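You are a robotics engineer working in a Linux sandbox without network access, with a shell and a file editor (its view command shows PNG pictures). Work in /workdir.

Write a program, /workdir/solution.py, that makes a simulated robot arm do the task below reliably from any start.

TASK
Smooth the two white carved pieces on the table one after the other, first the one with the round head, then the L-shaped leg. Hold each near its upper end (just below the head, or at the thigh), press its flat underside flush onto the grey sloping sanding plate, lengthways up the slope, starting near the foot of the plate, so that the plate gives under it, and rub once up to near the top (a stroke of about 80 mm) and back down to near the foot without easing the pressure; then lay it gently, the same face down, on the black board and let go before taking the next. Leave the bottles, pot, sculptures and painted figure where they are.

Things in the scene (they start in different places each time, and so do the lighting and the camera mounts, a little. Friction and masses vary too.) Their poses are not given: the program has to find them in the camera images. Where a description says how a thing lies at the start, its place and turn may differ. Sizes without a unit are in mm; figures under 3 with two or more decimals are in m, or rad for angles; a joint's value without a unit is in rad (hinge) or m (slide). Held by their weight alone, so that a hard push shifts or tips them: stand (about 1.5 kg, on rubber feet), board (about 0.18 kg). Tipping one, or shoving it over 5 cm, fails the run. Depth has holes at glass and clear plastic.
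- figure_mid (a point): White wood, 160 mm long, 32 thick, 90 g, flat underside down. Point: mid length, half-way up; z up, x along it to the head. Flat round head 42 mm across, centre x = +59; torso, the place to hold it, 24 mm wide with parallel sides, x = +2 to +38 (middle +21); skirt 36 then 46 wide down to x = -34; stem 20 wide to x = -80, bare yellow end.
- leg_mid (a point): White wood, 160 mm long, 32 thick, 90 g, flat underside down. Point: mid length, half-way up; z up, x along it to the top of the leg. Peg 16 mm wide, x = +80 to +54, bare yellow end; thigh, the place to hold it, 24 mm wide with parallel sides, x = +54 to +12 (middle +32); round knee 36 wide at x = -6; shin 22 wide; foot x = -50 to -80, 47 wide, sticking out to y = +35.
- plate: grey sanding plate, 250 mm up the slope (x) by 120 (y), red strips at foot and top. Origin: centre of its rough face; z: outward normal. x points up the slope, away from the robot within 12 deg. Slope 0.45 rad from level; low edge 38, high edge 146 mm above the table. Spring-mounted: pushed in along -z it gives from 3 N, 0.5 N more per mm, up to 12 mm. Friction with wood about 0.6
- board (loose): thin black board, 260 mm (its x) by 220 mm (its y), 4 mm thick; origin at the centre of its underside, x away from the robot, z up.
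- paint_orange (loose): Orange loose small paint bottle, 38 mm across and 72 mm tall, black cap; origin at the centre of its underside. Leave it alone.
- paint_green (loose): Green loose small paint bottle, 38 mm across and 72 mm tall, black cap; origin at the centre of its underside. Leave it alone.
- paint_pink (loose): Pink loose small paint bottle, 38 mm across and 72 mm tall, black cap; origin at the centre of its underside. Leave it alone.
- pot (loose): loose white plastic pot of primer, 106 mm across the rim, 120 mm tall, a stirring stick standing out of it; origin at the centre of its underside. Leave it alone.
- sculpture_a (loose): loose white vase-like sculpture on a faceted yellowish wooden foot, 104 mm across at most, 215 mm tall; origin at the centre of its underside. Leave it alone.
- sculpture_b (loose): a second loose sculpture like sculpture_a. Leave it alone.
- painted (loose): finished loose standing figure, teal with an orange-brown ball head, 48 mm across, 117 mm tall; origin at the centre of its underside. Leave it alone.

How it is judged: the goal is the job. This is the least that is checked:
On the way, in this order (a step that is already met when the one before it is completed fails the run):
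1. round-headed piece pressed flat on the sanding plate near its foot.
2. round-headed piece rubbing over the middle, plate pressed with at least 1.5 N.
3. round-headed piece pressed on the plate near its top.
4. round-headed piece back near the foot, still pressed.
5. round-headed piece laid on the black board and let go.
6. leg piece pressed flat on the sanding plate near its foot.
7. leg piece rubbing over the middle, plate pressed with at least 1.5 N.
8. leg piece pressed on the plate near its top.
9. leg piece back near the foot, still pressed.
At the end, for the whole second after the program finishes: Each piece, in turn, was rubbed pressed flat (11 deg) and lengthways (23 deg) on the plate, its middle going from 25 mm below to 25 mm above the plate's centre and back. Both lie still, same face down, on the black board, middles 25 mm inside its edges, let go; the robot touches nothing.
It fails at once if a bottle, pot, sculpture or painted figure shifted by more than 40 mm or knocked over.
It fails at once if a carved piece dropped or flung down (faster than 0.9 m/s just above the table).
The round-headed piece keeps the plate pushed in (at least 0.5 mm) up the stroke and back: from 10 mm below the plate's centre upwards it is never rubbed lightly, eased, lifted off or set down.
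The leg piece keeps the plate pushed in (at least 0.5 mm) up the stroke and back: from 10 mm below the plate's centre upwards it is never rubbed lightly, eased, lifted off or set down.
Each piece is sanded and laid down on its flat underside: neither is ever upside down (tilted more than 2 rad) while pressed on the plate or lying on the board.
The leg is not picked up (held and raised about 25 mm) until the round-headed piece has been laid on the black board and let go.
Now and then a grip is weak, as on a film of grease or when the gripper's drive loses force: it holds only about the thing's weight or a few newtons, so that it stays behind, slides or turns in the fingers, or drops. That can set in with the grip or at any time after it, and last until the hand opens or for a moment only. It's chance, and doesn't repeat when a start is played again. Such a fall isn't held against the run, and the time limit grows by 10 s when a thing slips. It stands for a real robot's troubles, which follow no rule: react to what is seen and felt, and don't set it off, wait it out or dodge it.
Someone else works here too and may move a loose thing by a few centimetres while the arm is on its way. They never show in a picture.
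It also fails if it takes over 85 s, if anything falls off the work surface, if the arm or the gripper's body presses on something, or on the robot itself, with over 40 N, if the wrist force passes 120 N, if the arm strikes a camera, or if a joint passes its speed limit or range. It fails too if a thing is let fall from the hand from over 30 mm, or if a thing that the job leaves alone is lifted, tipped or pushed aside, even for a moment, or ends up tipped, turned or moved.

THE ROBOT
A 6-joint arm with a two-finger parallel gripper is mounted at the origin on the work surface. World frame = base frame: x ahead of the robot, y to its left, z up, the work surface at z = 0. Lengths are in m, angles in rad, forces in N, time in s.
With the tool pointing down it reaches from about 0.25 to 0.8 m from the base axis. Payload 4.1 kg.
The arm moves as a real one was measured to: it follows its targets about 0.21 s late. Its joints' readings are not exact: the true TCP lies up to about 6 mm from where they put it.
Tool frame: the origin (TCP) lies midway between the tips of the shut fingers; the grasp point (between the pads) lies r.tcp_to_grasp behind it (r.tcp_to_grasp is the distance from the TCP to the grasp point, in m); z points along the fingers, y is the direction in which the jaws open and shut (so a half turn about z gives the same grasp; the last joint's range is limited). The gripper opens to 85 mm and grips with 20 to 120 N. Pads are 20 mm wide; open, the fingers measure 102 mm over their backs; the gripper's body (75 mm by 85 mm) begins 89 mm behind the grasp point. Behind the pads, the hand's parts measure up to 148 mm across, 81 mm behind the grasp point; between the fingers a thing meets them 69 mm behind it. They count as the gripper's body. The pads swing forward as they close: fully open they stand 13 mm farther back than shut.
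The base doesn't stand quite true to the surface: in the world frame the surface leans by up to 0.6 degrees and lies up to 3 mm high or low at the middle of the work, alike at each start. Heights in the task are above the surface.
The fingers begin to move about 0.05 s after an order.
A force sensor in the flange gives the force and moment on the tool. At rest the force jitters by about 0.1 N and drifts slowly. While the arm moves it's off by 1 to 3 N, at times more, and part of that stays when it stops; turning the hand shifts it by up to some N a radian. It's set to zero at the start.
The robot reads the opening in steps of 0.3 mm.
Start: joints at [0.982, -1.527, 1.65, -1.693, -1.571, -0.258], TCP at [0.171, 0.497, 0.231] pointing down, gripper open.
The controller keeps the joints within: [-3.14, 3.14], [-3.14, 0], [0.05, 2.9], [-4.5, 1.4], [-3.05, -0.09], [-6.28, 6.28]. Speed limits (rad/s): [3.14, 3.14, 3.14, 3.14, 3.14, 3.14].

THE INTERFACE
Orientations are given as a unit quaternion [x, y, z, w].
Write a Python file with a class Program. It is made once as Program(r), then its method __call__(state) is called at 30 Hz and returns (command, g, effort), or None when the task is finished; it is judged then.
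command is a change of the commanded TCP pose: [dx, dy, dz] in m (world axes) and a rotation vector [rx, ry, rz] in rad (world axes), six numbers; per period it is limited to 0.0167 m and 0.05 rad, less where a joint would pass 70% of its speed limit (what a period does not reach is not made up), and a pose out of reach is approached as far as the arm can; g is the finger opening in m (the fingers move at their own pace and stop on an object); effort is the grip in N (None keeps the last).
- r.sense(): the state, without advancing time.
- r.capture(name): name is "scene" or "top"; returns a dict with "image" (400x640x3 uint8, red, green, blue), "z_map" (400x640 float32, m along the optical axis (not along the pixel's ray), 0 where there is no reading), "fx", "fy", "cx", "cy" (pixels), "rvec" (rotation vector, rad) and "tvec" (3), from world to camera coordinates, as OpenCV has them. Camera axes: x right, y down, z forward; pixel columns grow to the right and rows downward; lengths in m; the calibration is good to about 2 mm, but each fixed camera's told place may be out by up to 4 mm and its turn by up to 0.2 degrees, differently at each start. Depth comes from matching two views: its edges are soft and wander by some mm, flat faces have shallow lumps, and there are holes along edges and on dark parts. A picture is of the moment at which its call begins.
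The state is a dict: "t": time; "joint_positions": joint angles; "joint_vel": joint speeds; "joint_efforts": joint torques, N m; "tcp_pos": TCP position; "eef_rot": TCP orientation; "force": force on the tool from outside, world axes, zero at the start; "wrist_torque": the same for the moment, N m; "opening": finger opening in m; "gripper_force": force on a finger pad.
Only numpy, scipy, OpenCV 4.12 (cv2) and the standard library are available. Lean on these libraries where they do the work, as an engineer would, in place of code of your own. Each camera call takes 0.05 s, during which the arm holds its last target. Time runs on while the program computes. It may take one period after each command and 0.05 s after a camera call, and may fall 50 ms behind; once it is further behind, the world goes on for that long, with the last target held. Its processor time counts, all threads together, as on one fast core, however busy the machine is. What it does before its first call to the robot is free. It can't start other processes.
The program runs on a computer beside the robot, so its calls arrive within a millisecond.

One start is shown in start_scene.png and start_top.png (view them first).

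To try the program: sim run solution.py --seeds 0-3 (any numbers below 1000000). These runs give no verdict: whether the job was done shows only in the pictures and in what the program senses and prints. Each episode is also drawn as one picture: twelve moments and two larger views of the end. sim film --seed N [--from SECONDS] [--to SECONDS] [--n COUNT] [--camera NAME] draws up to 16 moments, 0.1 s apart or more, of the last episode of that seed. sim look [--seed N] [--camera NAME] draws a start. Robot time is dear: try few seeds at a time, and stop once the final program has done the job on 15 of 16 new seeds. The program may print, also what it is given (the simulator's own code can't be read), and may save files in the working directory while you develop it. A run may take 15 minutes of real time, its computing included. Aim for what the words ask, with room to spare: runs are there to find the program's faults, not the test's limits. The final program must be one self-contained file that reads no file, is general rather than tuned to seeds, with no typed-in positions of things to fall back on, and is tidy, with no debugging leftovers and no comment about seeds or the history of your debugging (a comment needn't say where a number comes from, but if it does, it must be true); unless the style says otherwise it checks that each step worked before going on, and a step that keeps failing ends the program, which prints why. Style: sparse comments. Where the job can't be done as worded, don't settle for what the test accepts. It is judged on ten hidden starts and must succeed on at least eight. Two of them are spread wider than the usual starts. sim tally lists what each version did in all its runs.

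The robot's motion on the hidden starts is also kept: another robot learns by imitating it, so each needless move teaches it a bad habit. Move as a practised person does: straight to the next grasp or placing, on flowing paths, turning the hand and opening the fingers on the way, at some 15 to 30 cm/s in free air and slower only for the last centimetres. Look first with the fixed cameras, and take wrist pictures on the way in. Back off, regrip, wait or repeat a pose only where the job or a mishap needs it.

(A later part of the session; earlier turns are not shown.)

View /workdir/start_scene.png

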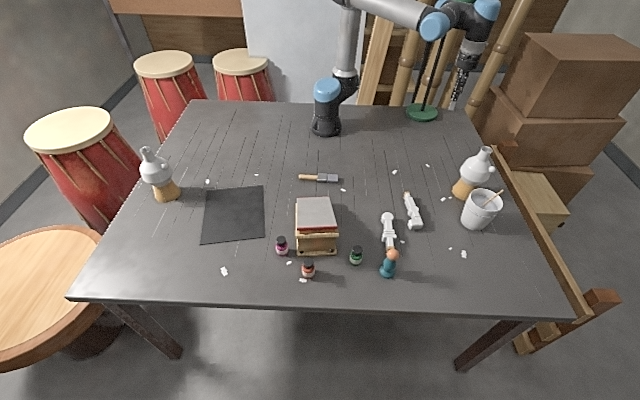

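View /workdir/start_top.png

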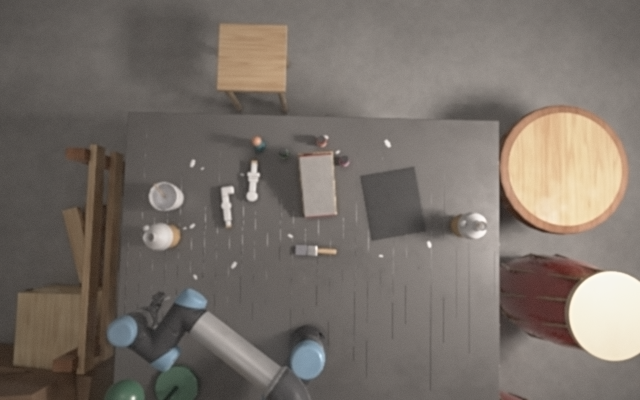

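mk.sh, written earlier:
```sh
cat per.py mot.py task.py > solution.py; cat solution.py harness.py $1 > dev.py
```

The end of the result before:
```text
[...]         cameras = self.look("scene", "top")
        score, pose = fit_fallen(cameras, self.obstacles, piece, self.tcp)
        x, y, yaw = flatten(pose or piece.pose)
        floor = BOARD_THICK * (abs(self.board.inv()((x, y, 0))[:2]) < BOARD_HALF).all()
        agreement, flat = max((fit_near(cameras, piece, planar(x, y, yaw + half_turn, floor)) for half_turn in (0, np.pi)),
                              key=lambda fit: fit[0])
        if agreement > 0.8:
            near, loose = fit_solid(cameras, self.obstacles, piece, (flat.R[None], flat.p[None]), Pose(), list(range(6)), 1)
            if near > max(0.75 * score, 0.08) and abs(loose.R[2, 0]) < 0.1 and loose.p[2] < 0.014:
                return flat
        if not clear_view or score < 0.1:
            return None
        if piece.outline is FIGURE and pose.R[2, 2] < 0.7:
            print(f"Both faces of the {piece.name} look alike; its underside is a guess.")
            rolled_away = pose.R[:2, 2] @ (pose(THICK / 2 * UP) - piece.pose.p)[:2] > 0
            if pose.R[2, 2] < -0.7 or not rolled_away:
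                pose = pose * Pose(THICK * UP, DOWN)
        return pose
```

```bash
cd /workdir && sh mk.sh && cat solution.py
```

```bash
cd /workdir && sim tally | tail -40
```

```text
"""Sands two carved pieces on a sloping, sprung plate and lays them on a board.

Planning is done in the table frame (z = 0 on the surface). A piece's frame lies in the middle of its underside.
"""
import itertools
from collections import deque

import cv2
import numpy as np
from scipy.optimize import least_squares
from scipy.spatial.transform import Rotation as Rot

DT = 1 / 30
UP = np.array([0.0, 0.0, 1.0])
WORK_MIN, WORK_MAX = np.array([0.1, -0.8]), np.array([1.0, 0.8])
THICK = 0.032
SLOPE, PLATE_HEIGHT = 0.45, 0.092
BOARD_HALF, BOARD_THICK = np.array([0.13, 0.11]), 0.004
WRIST_RADIUS = 0.0375
PAD_REACH = 0.011  # from the middle of the gripped patch to the TCP


class Pose:
    def __init__(self, p=(0, 0, 0), R=np.eye(3)):
        self.p, self.R = np.array(p, float), np.array(R, float)

    def __mul__(self, other):
        return Pose(self.p + self.R @ other.p, self.R @ other.R)

    def __call__(self, points):
        return np.asarray(points) @ self.R.T + self.p

    def inv(self):
        return Pose(-self.R.T @ self.p, self.R.T)

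    def moved(self, step):
        return Pose(self.p + step, self.R)

    @property
    def yaw(self):
        return np.arctan2(self.R[1, 0], self.R[0, 0])


def turn(axis, angle):
    return Rot.from_euler(axis, angle).as_matrix()


def planar(x, y, yaw, z=0.0):
    return Pose((x, y, z), turn("z", yaw))


def flatten(pose):
    return np.array([pose.p[0], pose.p[1], pose.yaw])


def wrap(angle):
    return (angle + np.pi) % (2 * np.pi) - np.pi


def gap(a, b):
    """How far two poses differ, as the shift of a point some 8 cm from their origin."""
    return np.linalg.norm(a.p - b.p) + 0.08 * Rot.from_matrix(a.R.T @ b.R).magnitude()


# ---------------------------------------------------------------- vision

def lookup(image, u, v):
    return cv2.remap(image, np.asarray(u, np.float32), np.asarray(v, np.float32), cv2.INTER_LINEAR)


def grow(mask, size):
    return cv2.dilate(mask.astype(np.uint8), np.ones((size, size), np.uint8)) > 0


class Outline:
    """A flat shape made of boxes (x0, x1, y0, y1) and discs (x, radius), in mm."""

    def __init__(self, boxes, discs=(), pitch=0.003):
        self.boxes, self.discs, self.pitch = boxes, discs, pitch
        self.fine, self.coarse = self.samples(pitch, 0.017), self.samples(2.5 * pitch, 0.013)

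    def distance(self, xy):
        x, y = 1000 * xy[..., 0], 1000 * xy[..., 1]
        parts = [np.maximum(np.maximum(x0 - x, x - x1), np.maximum(y0 - y, y - y1)) for x0, x1, y0, y1 in self.boxes]
        parts += [np.hypot(x - centre, y) - radius for centre, radius in self.discs]
        return np.min(parts, axis=0) / 1000

    def samples(self, pitch, rim):
        line = (np.arange(-60, 60, dtype=np.float32) + 0.5) * pitch
        xy = np.stack(np.meshgrid(line, line), -1).reshape(-1, 2)
        return xy[abs(self.distance(xy) + 0.003) < rim + 0.003]

    def weights(self, xy, smear=np.zeros(2)):
        """Template values: positive inside, negative outside the shape swept from -smear to +smear."""
        d = np.min([self.distance(xy + k * smear) for k in (-1, 0, 1)], axis=0)
        w = np.clip(-2 * d / self.pitch, -1, 1)
        return (w / abs(w).sum()).astype(np.float32)


class Piece:
    """Holds are (x, y, width) in mm: first the one to sand by, then others by which to pull it out of a tight place."""

    def __init__(self, name, outline, holds):
        self.name, self.outline, self.holds = name, outline, np.array(holds) / 1000
        self.pose, self.shift = None, 0.0
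        self.sanded = self.laid = self.checked = self.lost = self.slipped = False
        grid = outline.samples(0.001, 0.002)
        rim = grid[abs(outline.distance(grid)) < 0.0006]
        rim = rim[np.unique(np.floor(rim / 0.008), axis=0, return_index=True)[1]]
        out = np.array([outline.distance(rim + d) - outline.distance(rim - d) for d in 0.002 * np.eye(2)]).T
        out /= np.linalg.norm(out, axis=1, keepdims=True) + 1e-9
        face = outline.samples(0.007, 0.03)
        face = face[outline.distance(face) < -0.003]
        self.skin = np.vstack([np.insert(xy, 2, z, 1) for xy, z in
                               ((rim, THICK / 4), (rim, 0.75 * THICK), (face, 0), (face, THICK))])
        normals = np.vstack([np.insert(out, 2, 0, 1)] * 2 + [np.tile(n, (len(face), 1)) for n in (-UP, UP)])
        self.probes = np.vstack([self.skin - 0.004 * normals, self.skin + 0.004 * normals]).astype(np.float32)

    @property
    def flat(self):
        return self.pose.R[2, 2] > 0.9999 and self.pose.p[2] <= BOARD_THICK


FIGURE = Outline([(-80, 0, -10, 10), (-34, -18, -23, 23), (-20, 2, -18, 18), (0, 45, -12, 12)], [(59, 21)])
LEG = Outline([(50, 80, -8, 8), (0, 54, -12, 12), (-60, 0, -11, 11), (-80, -50, -12, 35)], [(-6, 18)])
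PLATE = Outline([(-125, 125, -60, 60)], pitch=0.004)


class Sheet:
    """A grid laid on the x-y plane of a frame."""

    def __init__(self, frame, low, high, cell=0.0028):
        self.frame, self.low, self.cell = frame, np.array(low, float), cell
        xs, ys = (np.arange(a, b, cell).astype(np.float32) for a, b in zip(low, high))
        self.xy = np.stack(np.meshgrid(xs, ys), -1)

    def sample(self, image, poses, xy):
        """Image values under the points xy, one row for each of the poses (x, y, yaw)."""
        poses = np.asarray(poses, np.float32)
        c, s = np.cos(poses[:, 2:]) / self.cell, np.sin(poses[:, 2:]) / self.cell
        at = ((poses[:, :2] - self.low) / self.cell).astype(np.float32)
        return lookup(image, at[:, :1] + c * xy[:, 0] - s * xy[:, 1], at[:, 1:] + s * xy[:, 0] + c * xy[:, 1])

    def match(self, evidence, poses, xy, weights):
        """Scores a template. Free space round it earns nothing, lest it be drawn away from what is hidden."""
        values = self.sample(evidence, poses, xy)
        return values @ weights.clip(0) + values.clip(0) @ weights.clip(None, 0)


STEPS = np.array(list(itertools.product((0, -1, 1), repeat=3))) * (1, 1, 14)


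def climb(score, pose, step=0.004):
    """Pattern search over (x, y, yaw). Returns the best score and its pose."""
    pose = np.array(pose, float)
    for _ in range(20):
        values = score(pose + step * STEPS)
        best = np.argmax(values)
        pose += step * STEPS[best]
        if best == 0:
            step /= 2
            if step < 0.0004:
                break
    return values[best], pose


def sweep(score, places, yaws, keep):
    """The best place for each yaw; of those, the best few that differ from each other."""
    found, kept = [], []
    for yaw in yaws:
        poses = np.c_[places, np.full(len(places), yaw)]
        values = score(poses)
        found.append((values.max(), poses[values.argmax()]))
    for _, pose in sorted(found, key=lambda f: -f[0]):
        if all(np.hypot(*(pose - other)[:2]) > 0.03 or abs(wrap(pose[2] - other[2])) > 0.3 for other in kept):
            kept.append(pose)
            if len(kept) == keep:
                break
    return kept


class Camera:
    def __init__(self, name, shot):
        self.name, self.scale = name, 1.0
        self.f, self.c = np.array([shot["fx"], shot["fy"]]), np.array([shot["cx"], shot["cy"]])
        self.pose = Pose(np.ravel(shot["tvec"]), cv2.Rodrigues(np.array(shot["rvec"], float))[0]).inv()
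        self.take(shot)

    def take(self, shot):
        self.image, self.depth = shot["image"], shot["z_map"] * np.float32(self.scale)
        self.smooth = cv2.medianBlur(self.depth, 3)
        grey = cv2.cvtColor(self.image, cv2.COLOR_RGB2GRAY).astype(np.float32)
        self.pale = np.clip((grey / np.median(grey[150:250:4, 160:480:4]) - 0.75) * 4, 0, 1)

    def points(self, mask):
        v, u = np.nonzero(mask & (self.depth > 0))
        z = self.depth[v, u][:, None]
        return self.pose(np.c_[(np.c_[u, v] - self.c) / self.f * z, z])

    def cloud(self, stride):
        """Points seen, without those smeared across jumps in depth."""
        mask = np.zeros(self.depth.shape, bool)
        mask[::stride, ::stride] = True
        return self.points(mask & (cv2.morphologyEx(self.depth, cv2.MORPH_GRADIENT, np.ones((3, 3))) < 0.06))

    def surface(self):
        """The table's plane: its height in the middle of the work and its two gradients."""
        p = self.cloud(4) - np.r_[(WORK_MIN + WORK_MAX) / 2, 0]
        p = p[(abs(p) < (0.33, 0.55, 0.025)).all(1)]
        terms, keep = np.c_[np.ones(len(p)), p[:, :2]], np.ones(len(p), bool)
        for _ in range(4):
            plane = np.linalg.lstsq(terms[keep], p[keep, 2], rcond=None)[0]
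            error = p[:, 2] - terms @ plane
            keep = abs(error) < 2.5 * error[keep].std()
        return plane

    def behind(self, points):
        """How far each point lies behind the surface seen in its direction, and how pale that surface is."""
        p = cv2.transform(points, np.c_[self.pose.inv().R, self.pose.inv().p])
        u, v = (p[..., i] / p[..., 2] * float(self.f[i]) + float(self.c[i]) for i in (0, 1))
        return p[..., 2] - lookup(self.smooth, u, v), lookup(self.pale, u, v)

    def view(self, sheet, lift=0.0):
        """Looks at the sheet's cells, raised by lift. Returns the height over the sheet of what is seen
        (NaN where there is no reading) and its colour."""
        to_camera = self.pose.inv() * sheet.frame * Pose(lift * UP)
        p = cv2.transform(sheet.xy, np.c_[to_camera.R[:, :2], to_camera.p])
        z = p[..., 2]
        u, v = (p[..., i] / z * float(self.f[i]) + float(self.c[i]) for i in (0, 1))
        known = lookup((self.depth > 0).astype(np.float32), u, v)
        depth = lookup(self.depth, u, v) / np.maximum(known, 0.01)
        height = float(lift) + float(to_camera.inv().p[2]) * (1 - depth / z)
        height[known < 0.3] = np.nan
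        return height, lookup(self.image, u, v)


def surface_frame(plane):
    middle = np.r_[(WORK_MIN + WORK_MAX) / 2, 0]
    R = Rot.from_rotvec((plane[2], -plane[1], 0)).as_matrix()
    return Pose(middle + plane[0] * UP - R @ middle, R)


def level(cameras):
    """Makes the cameras agree on the table, puts them in its frame and returns that frame's world pose."""
    planes = [camera.surface() for camera in cameras]
    mean = np.mean(planes, axis=0) * (0.5, 1, 1)  # the surface is known to lie close to z = 0
    table = surface_frame(mean)
    for camera, plane in zip(cameras, planes):
        own = surface_frame(plane).inv() * camera.pose
        camera.pose = Pose(table.inv()(camera.pose.p), own.R)
        camera.scale = camera.pose.p[2] / own.p[2]
        camera.take({"image": camera.image, "z_map": camera.depth})
    return table


def piece_maps(cameras, sheet):
    """For each camera: +1 where the top of a lying piece could be, -1 where there is none, 0 where hidden."""
    maps = []
    for camera in cameras:
        height, _ = camera.view(sheet, 0.75 * THICK)
        evidence = np.nan_to_num(np.clip((height - THICK / 2) / 0.01, -1, 1))
        evidence[grow(height > THICK + 0.022, 3)] = 0
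        maps.append(evidence)
    return maps


def fit_flat(cameras, outline, sheet, maps, seeds):
    """Refines poses of a piece lying flat on the sheet. Returns, for the best one, how well what is seen agrees
    with it (up to 1) and its pose."""
    eyes = [sheet.frame.inv()(camera.pose.p) for camera in cameras]
    fits = []
    for seed in seeds:
        rays = [planar(*seed).inv()(eye) for eye in eyes]
        views = [(m, outline.weights(outline.fine, ray[:2] / ray[2] * THICK / 4)) for m, ray in zip(maps, rays)]
        score, pose = climb(lambda poses: sum(sheet.match(m, poses, outline.fine, w) for m, w in views), seed)
        values = np.concatenate([sheet.sample(m, [pose], outline.fine)[0] for m in maps])
        weights = np.concatenate([w for _, w in views])
        agreement = values @ weights / max(abs(values) @ abs(weights), 0.5)
        covered = len(maps) * values @ weights.clip(0) / weights.clip(0).sum()
        fits.append((score, min(agreement, 2.5 * covered), pose))
    _, agreement, pose = max(fits, key=lambda fit: fit[0])
    return agreement, sheet.frame * planar(*pose)


def fit_near(cameras, piece, pose, reach=0.06, twist=0.7):
    """Looks for a piece lying flat close to the pose."""
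    sheet = Sheet(planar(*flatten(pose), pose.p[2]), (-0.17, -0.14), (0.17, 0.14))
    maps, outline = piece_maps(cameras, sheet), piece.outline
    seeds = [np.zeros(3)]
    if reach:
        merged, rough = np.mean(maps, axis=0), outline.weights(outline.coarse)
        places = sheet.xy[::3, ::3].reshape(-1, 2)
        seeds += sweep(lambda poses: sheet.match(merged, poses, outline.coarse, rough),
                       places[np.hypot(*places.T) < reach], np.linspace(-twist, twist, 9), 2)
    return fit_flat(cameras, outline, sheet, maps, seeds)


def find_pieces(cameras, pieces):
    """Tries each piece on each blob of the right height. Returns an agreement and a pose for each piece."""
    sheet = Sheet(Pose(), WORK_MIN, WORK_MAX)
    maps = piece_maps(cameras, sheet)
    merged = np.mean(maps, axis=0)
    count, labels, stats, _ = cv2.connectedComponentsWithStats((cv2.blur(merged, (3, 3)) > 0.45).astype(np.uint8))
    blobs = [sheet.xy[::2, ::2][labels[::2, ::2] == label] for label in range(1, count) if stats[label, 4] > 150]
    fits = []
    for piece in pieces:
        outline, rough = piece.outline, piece.outline.weights(piece.outline.coarse)

        def score(poses):
            return sheet.match(merged, poses, outline.coarse, rough)

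        seeds = [sweep(score, blob[::len(blob) // 250 + 1], np.arange(40) * np.pi / 20, 3) for blob in blobs]
        seeds = sorted(seeds, key=lambda poses: -score(poses[:1])[0])[:3]
        fits.append([fit_flat(cameras, outline, sheet, maps, poses) for poses in seeds])
    pairs = [(a, b) for a, b in itertools.product(*fits) if np.linalg.norm(a[1].p - b[1].p) > 0.03]
    return max(pairs, key=lambda pair: pair[0][0] + pair[1][0], default=[(0.0, None)] * 2)


def wrist_error(camera, hand):
    """Where the cylinder behind the gripper is seen, relative to where the joint readings put it."""
    p = hand.inv()(camera.cloud(1))
    p = p[(np.hypot(p[:, 0], p[:, 1]) < 0.06) & (abs(p[:, 2] + 0.18) < 0.03), :2]
    if len(p) < 80:
        return np.zeros(3)
    fit = least_squares(lambda centre: np.linalg.norm(p - centre, axis=1) - WRIST_RADIUS, (0, 0), loss="cauchy", f_scale=0.002)
    return hand.R[:, :2] @ fit.x * (1, 1, 0) * (np.hypot(*fit.x) < 0.016)


def fit_solid(cameras, obstacles, piece, seeds, frame, freedoms, keep):
    """Fits a piece in any attitude. Seeds are its rotations and positions in the frame; freedoms says which of
    x, y, z and the turns about the frame's axes may vary. Returns the best score and pose."""
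    def score(R, p):
        points = piece.probes @ np.swapaxes(frame.R @ R, 1, 2).astype(np.float32) + frame(p)[:, None].astype(np.float32)
        inner = np.split(points, 2, axis=1)[0]
        above = inner[..., 2] - obstacles.height_at(inner)
        total = 0
        for camera in cameras:
< truncated lines 338-957 >
... for half_turn in (0, np.pi)]

        def turning(hand):
            at_plate = self.unwound(np.r_[self.plate.p, hand[3] + wrap(self.plate.yaw - piece.pose.yaw), 0, 0])
            return abs(hand[3] - self.hand[3]) + abs(at_plate[3] - hand[3])

        return index, min(hands, key=turning), jaws

    def reach(self, piece, seats, marks):
        """Goes to a grasp, looking at the piece again when the given distances are left. Returns the seat's index."""
        speed, moved = 0.0, True
        while moved:
            index, goal, self.jaws = self.choose_grasp(piece, seats)
            moved = False
            for hand in timed(self.plan(goal, -0.04 * to_pose(goal).R[:, 2]), speed):
                yield from self.step(hand)
                self.check_bump(piece)
                left = np.linalg.norm((goal - hand) * METRIC)
                if marks and left < marks[0]:
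                    marks = [mark for mark in marks if mark < left - 0.02]
                    moved, speed = self.track(piece), 0.08
                    if marks:
                        self.check_laid()
                    if moved:
                        break
        yield from self.settle(0.005, piece)
        return index

    def close_on(self, piece, width):
        spread = self.jaws
        for again in (False, True):
            if again:
                yield from self.open_hand(spread)
            self.jaws = 0.0
            yield from self.wait(lambda: self.state["gripper_force"] > 0.9 * GRIP or self.state["opening"] < EMPTY_GAP, 0.7)
            yield from self.follow([self.hand] * 2)
            opening, squeeze = self.grip_felt = self.state["opening"], self.state["gripper_force"]
            if squeeze > GRIP / 3 or opening < EMPTY_GAP:
                break
        if not self.grips(width):
            if opening > EMPTY_GAP and squeeze > GRIP / 3:
                piece.shift = (-0.009 if piece.shift > 0 or opening < width else 0.009) * piece.flat
            piece.lost = True
            yield from self.open_hand(spread)
            raise Mishap(f"the grip on the {piece.name} is wrong ({1000 * opening:.0f} mm, {squeeze:.0f} N)")
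        self.held, self.way_out = to_pose(self.hand).inv() * piece.pose, 0.025 * UP
        self.look_due, self.spread, piece.slipped = self.state["t"] + 0.75, spread, not piece.flat

    def pick(self, piece):
        """Returns whether the piece is held well enough to sand it."""
        self.obstacles.mark(piece, False)
        height = TIP_HEIGHT if piece.flat else TIP_HEIGHT + 0.003
        seats = [(width, Pose((x + piece.shift, y, height))) for x, y, width in piece.holds]
        index = yield from self.reach(piece, seats, [0.1, 0.042] if piece.flat else [])
        yield from self.close_on(piece, seats[index][0])
        return index == 0 and piece.flat

    def carry(self, piece, hands, goal, need_firm=False):
        """Follows the poses, minding the grip, until the hand is close to the goal."""
        start, away = self.tcp.p, False
        for hand in hands:
            yield from self.step(hand)
            away = away or np.linalg.norm(self.tcp.p - start) > 0.01
            if not away:
                self.forces.clear()
            self.watch_grip(piece, need_firm)
            self.check_bump(piece)
            if away and np.linalg.norm(self.tcp.p - goal[:3]) < 0.02:
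                return

    def feel(self, piece, hands, normal, force):
        """Follows the poses until a surface is felt. Returns the force before that, or None."""
        for hand in hands:
            yield from self.step(hand)
            self.check_held(piece)
            zero = self.resting_force()
            least, most = self.push(normal, zero)
            if least > force or most > force + 1.5:
                return zero
        return None

    def on_plate(self, along, height):
        return to_hand(self.plate * Pose((along, 0, height)) * self.held.inv(), self.hand[3])

    def sand(self, piece):
        normal = self.plate.R[:, 2]
        goal = self.unwound(self.on_plate(-HALF_STROKE, self.touch + 0.007))
        hands = iter([*timed(self.plan(goal, 0.016 * normal, piece), last=0.025), *creep(goal, -normal, 0.024, 0.025)])
        yield from self.carry(piece, hands, goal, need_firm=True)
        grip = self.grip_felt
        zero = yield from self.feel(piece, hands, normal, 2.2)
        touch = self.height_over(self.plate)
        self.way_out = (0.02 + max(-touch, 0)) * normal
        if zero is None or self.grip_felt is not grip or self.look_due < np.inf:
            piece.slipped = True
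            raise Mishap("the plate was not felt" if zero is None else "the grip gave way at the plate")
        # A piece that has slid or swung meets the plate early or late; the same reading twice is the plate itself.
        if abs(touch - self.touch) > 0.0065 and abs(touch - self.odd_touch) > 0.003:
            self.odd_touch, piece.slipped = touch, True
            self.inspect(piece)
            raise Mishap(f"the {piece.name} met the plate {1000 * (touch - self.touch):+.0f} mm from where it should")
        yield from self.rub(piece, touch, zero)
        self.touch, piece.sanded = touch, True

    def rub(self, piece, touch, zero):
        """Presses the plate in and strokes up and back. If that fails it returns to the foot and raises."""
        normal, height = self.plate.R[:, 2], touch - PRESS_DEPTH
        self.hand = self.on_plate(-HALF_STROKE, height)
        self.way_out = (0.016 + PRESS_DEPTH) * normal
        yield from self.wait(lambda: self.height_over(self.plate) < height + 0.0015, 0.6)
        if self.push(normal, zero)[1] < 4.2:
            piece.slipped = True
            raise Mishap("the plate did not give")
        along, kept = -HALF_STROKE, True
        for end in (HALF_STROKE, -HALF_STROKE):
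            stroke = timed(np.outer((along, end), np.eye(6)[0]), top=RUB_SPEED, ease=12)[:, 0]
            for along in np.r_[stroke, end, end, end]:
                yield from self.step(self.on_plate(along, height))
                slipped = self.check_held(piece)
                least, most = self.push(normal, zero)
                if most < 5.0:
                    height = max(height - 0.0004, touch - PRESS_DEPTH - 0.004)
                elif least > 10.0:
                    height += 0.0002
                kept = kept and most > 3.3 and not slipped
                if not kept and end > 0:
                    break
        if not kept:
            piece.slipped = True
            raise Mishap("the grip or the pressure gave way during the stroke")

    def spot_costs(self, hand, spots, spheres):
        """Hand poses at the spots (x, y, yaw), given one relative to the spot, and a cost for want of room or reach."""
        hands = np.tile(hand, (len(spots), 1))
        hands[:, :3] = Rot.from_euler("z", spots[:, 2:]).apply(hand[:3]) + np.insert(spots[:, :2], 2, 0, 1)
        hands[:, 3] += spots[:, 2]
        lack = np.maximum(MARGIN - self.obstacles.clearance(hands, spheres), 0)
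        return hands, 10 * lack + 5 * overreach(hands)

    def free_spot(self, piece, hand, turns):
        """The nearest place on the table that the piece can be brought to and taken from again."""
        line = np.arange(-7, 8) * 0.03
        shifts = np.array(list(itertools.product(line, line, turns)))
        spots = shifts + (*(self.tcp * self.held).p[:2], self.hand[3] - hand[3])
        spheres = np.vstack([hand_spheres(self.spread), piece_spheres(piece, self.held)])
        hands, costs = self.spot_costs(hand, spots, spheres)
        costs += self.spot_costs(np.r_[piece.holds[0, :2], TIP_HEIGHT, 0, 0, 0], spots, hand_spheres(JAW_GAP))[1]
        costs += np.linalg.norm(shifts * (1, 1, 0.1), axis=1)
        best = np.argsort(costs)[:80]
        ways = np.linspace(self.hand, hands[best], 8)
        ways[..., 2] = max(self.hand[2], hand[2]) + 0.04
        clear = self.obstacles.clearance(ways, spheres)
        lack = np.maximum(np.minimum(clear[0], MARGIN) - clear, 0).max(0)
        return planar(*spots[best[np.argmin(costs[best] + 20 * lack)]])

    def board_spot(self, piece):
        """Side by side, the first piece on the side away from the plate."""
        heading = self.board.yaw + np.pi / 2 * np.round(wrap(self.plate.yaw - self.board.yaw) / (np.pi / 2))
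        frame = planar(*self.board.p[:2], heading)
        side = np.sign(frame.inv()(self.plate.p)[1]) * (1 if piece is self.pieces[1] else -1)
        shifts = np.array(list(itertools.product(np.arange(-2, 3) * 0.02, np.arange(-4, 5) * 0.015, [0])))
        spots = frame(shifts) + (0, 0, heading)
        spheres = np.vstack([hand_spheres(self.spread), piece_spheres(piece, self.held)])
        _, costs = self.spot_costs(laying(self.held, Pose(), 0)[-1], spots, spheres)
        return planar(*spots[np.argmin(costs + np.linalg.norm(shifts - (0, 0.045 * side, 0), axis=1))], BOARD_THICK)

    def put_down(self, piece, spot):
        above = spot.moved(0.006 * UP)
        lowering = laying(self.held, above, self.hand[3])
        lowering += self.unwound(lowering[-1]) - lowering[-1]
        path = timed(self.plan(lowering[0], 0.02 * UP, piece), last=0.01)
        if piece.slipped:
            self.look_due = min(self.look_due, self.state["t"] + max(len(path) * DT - 0.3, 0.3))
        hanging = len(lowering) > 1
        hands = iter([*path, *(timed(lowering, 0.01, 0.01, 0.15) if hanging else creep(path[-1], -UP, 0.012, 0.01))])
        yield from self.carry(piece, hands, lowering[0])
        if hanging:
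            self.effort = LIGHT_GRIP
            yield from self.feel(piece, hands, UP, 25.0)
            self.held = to_pose(lowering[-1]).inv() * above
            felt = None
        else:
            felt = yield from self.feel(piece, hands, UP, 2.0)
        height = self.height_over(spot)
        if height > 0.007 or hanging:  # met with one end first: a light grip lets the piece turn flat
            self.effort, self.hand = LIGHT_GRIP, to_hand(self.tcp, self.hand[3])
            yield from self.follow([self.hand] * 4)
            self.forces.clear()
            yield from self.feel(piece, creep(self.hand, -UP, height + 0.005, 0.025), UP, 8.0)
        self.hand = to_hand(self.tcp, self.hand[3])
        if felt is None or height > 0.007:
            self.inspect(piece)
            pose = self.tcp * self.held
            if pose.p[2] - spot.p[2] > 0.022 or pose.R[2, 2] < 0.94:
                self.way_out = 0.01 * UP
                raise Mishap(f"the {piece.name} has not come to lie")
        piece.pose = spot
        yield from self.open_hand(self.spread)

    def set_aside(self, piece):
        """Puts the piece on the table to be gripped afresh."""
        yield from self.put_down(piece, self.free_spot(piece, laying(self.held, Pose(), 0)[-1], (0, -0.6, 0.6)))
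        piece.lost = True

    def lay_on_board(self, piece):
        self.look("scene")
        self.follow_board()
        yield from self.put_down(piece, self.board_spot(piece))
        self.obstacles.mark(piece, True)
        piece.laid = True

    def roll_over(self, piece):
        """Tips a piece that lies on its side or back a quarter turn towards its underside."""
        roll = np.pi / 2 * np.round(Rot.from_matrix(piece.pose.R).as_euler("ZYX")[2] / (np.pi / 2))
        roll = np.pi if abs(roll) > 2 else roll
        x, _, width = piece.holds[0]
        width = width if roll == np.pi else THICK
        yield from self.reach(piece, [(width, Pose((x, 0, THICK / 2), turn("x", -roll)) * Pose(-0.005 * UP))], [])
        yield from self.close_on(piece, width)
        tipped = Pose(R=turn("x", roll - 1.05 * np.sign(roll)))
        hand = tipped * self.held.inv()
        hand = hand.moved(max(0.003 - tipped(piece.skin)[:, 2].min(), 0.034 - hand.p[2]) * UP)
        spot = self.free_spot(piece, to_hand(hand, 0), np.arange(-2, 3) * 0.7)
        goal = self.unwound(to_hand(spot * hand, self.hand[3]))
        self.look_due, self.way_out = np.inf, 0.04 * UP
        for hand in timed(self.plan(goal, 0.03 * UP, piece)):
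            yield from self.step(hand)
            self.check_held(piece)
        yield from self.settle(0.003)
        piece.pose, piece.lost = self.tcp * self.held, True
        yield from self.open_hand(width + 0.016)
        yield from self.wait(lambda: False, 0.2)
        yield from self.withdraw(0.06)

    def search(self, piece):
        """Finds a piece that has fallen or been put aside, moving the arm out of the view only if need be."""
        self.jaws, self.effort = self.jaws or self.spread, GRIP
        if self.way_out.any() or self.hand[2] < 0.055:
            yield from self.withdraw(0.055)
        yield from self.settle(0.01)
        pose = self.find(piece, clear_view=False)
        bearing = np.arctan2(piece.pose.p[1], piece.pose.p[0])
        for side in (-1, 1):
            if pose is None:
                aside = bearing + 0.55 * side * np.sign(bearing or 1)
                goal = self.unwound(np.array([0.45 * np.cos(aside), 0.45 * np.sin(aside), 0.25, self.hand[3], 0, 0]))
                yield from self.follow(timed(self.plan(goal, STILL), ease=20))
                yield from self.settle(0.02)
                pose = self.find(piece, clear_view=True)
        if pose is None:
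            raise Failure(f"the {piece.name} is not to be found")
        score, plate = fit_plate(self.cameras, self.plate)
        if score > 0.6 and gap(plate, self.plate) > 0.012:
            self.plate = plate
        piece.pose, piece.lost = pose, False
        if piece.sanded and self.on_board(pose):
            self.obstacles.mark(piece, True)
            piece.laid = piece.checked = True

    def find(self, piece, clear_view):
        """The pose of a lost piece, or None. Only with a clear view is one that does not lie flat believed."""
        cameras = self.look("scene", "top")
        score, pose = fit_fallen(cameras, self.obstacles, piece, self.tcp)
        x, y, yaw = flatten(pose or piece.pose)
        floor = BOARD_THICK * (abs(self.board.inv()((x, y, 0))[:2]) < BOARD_HALF).all()
        agreement, flat = max((fit_near(cameras, piece, planar(x, y, yaw + half_turn, floor)) for half_turn in (0, np.pi)),
                              key=lambda fit: fit[0])
        if agreement > 0.8:
            near, loose = fit_solid(cameras, self.obstacles, piece, (flat.R[None], flat.p[None]), Pose(), list(range(6)), 1)
            if near > max(0.75 * score, 0.08) and abs(loose.R[2, 0]) < 0.1 and loose.p[2] < 0.014:
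                return flat
        if not clear_view or score < 0.1:
            return None
        if piece.outline is FIGURE and pose.R[2, 2] < 0.7:
            print(f"Both faces of the {piece.name} look alike; its underside is a guess.")
            rolled_away = pose.R[:2, 2] @ (pose(THICK / 2 * UP) - piece.pose.p)[:2] > 0
            if pose.R[2, 2] < -0.7 or not rolled_away:
                pose = pose * Pose(THICK * UP, DOWN)
        return pose
```

```text
version 1, grab.py: 8 runs, on seeds 0-7; peak wrist force 0 N, highest fall 0 mm, largest shift of a thing to be left alone 0 mm
version 2, dev.py: 3 runs, on seeds 0-2; peak wrist force 123 N, highest fall 0 mm, largest shift of a thing to be left alone 0 mm
version 3, dev.py: 3 runs, on seeds 3-5; peak wrist force 121 N, highest fall 8 mm, largest shift of a thing to be left alone 87 mm
version 4, dev.py: 4 runs, on seeds 0-3; peak wrist force 18 N, highest fall 0 mm, largest shift of a thing to be left alone 0 mm
version 5, dev.py: 8 runs, on seeds 4-11; peak wrist force 16 N, highest fall 4 mm, largest shift of a thing to be left alone 0 mm
version 6, dev.py: 4 runs, on seeds 10-13; peak wrist force 66 N, highest fall 55 mm, largest shift of a thing to be left alone 14 mm
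version 7, dev.py: 4 runs, on seeds 13-16; peak wrist force 14 N, highest fall 38 mm, largest shift of a thing to be left alone 4 mm
version 8, dev.py: 4 runs, on seeds 15-18; peak wrist force 27 N, highest fall 36 mm, largest shift of a thing to be left alone 60 mm
version 9, dev.py: 4 runs, on seeds 18-21; peak wrist force 36 N, highest fall 38 mm, largest shift of a thing to be left alone 0 mm
version 10, dev.py: 4 runs, on seeds 19-22; peak wrist force 13 N, highest fall 37 mm, largest shift of a thing to be left alone 0 mm
version 11, dev.py: 4 runs, on seeds 23-26; peak wrist force 19 N, highest fall 24 mm, largest shift of a thing to be left alone 54 mm
The program as it stands hasn't run.
```

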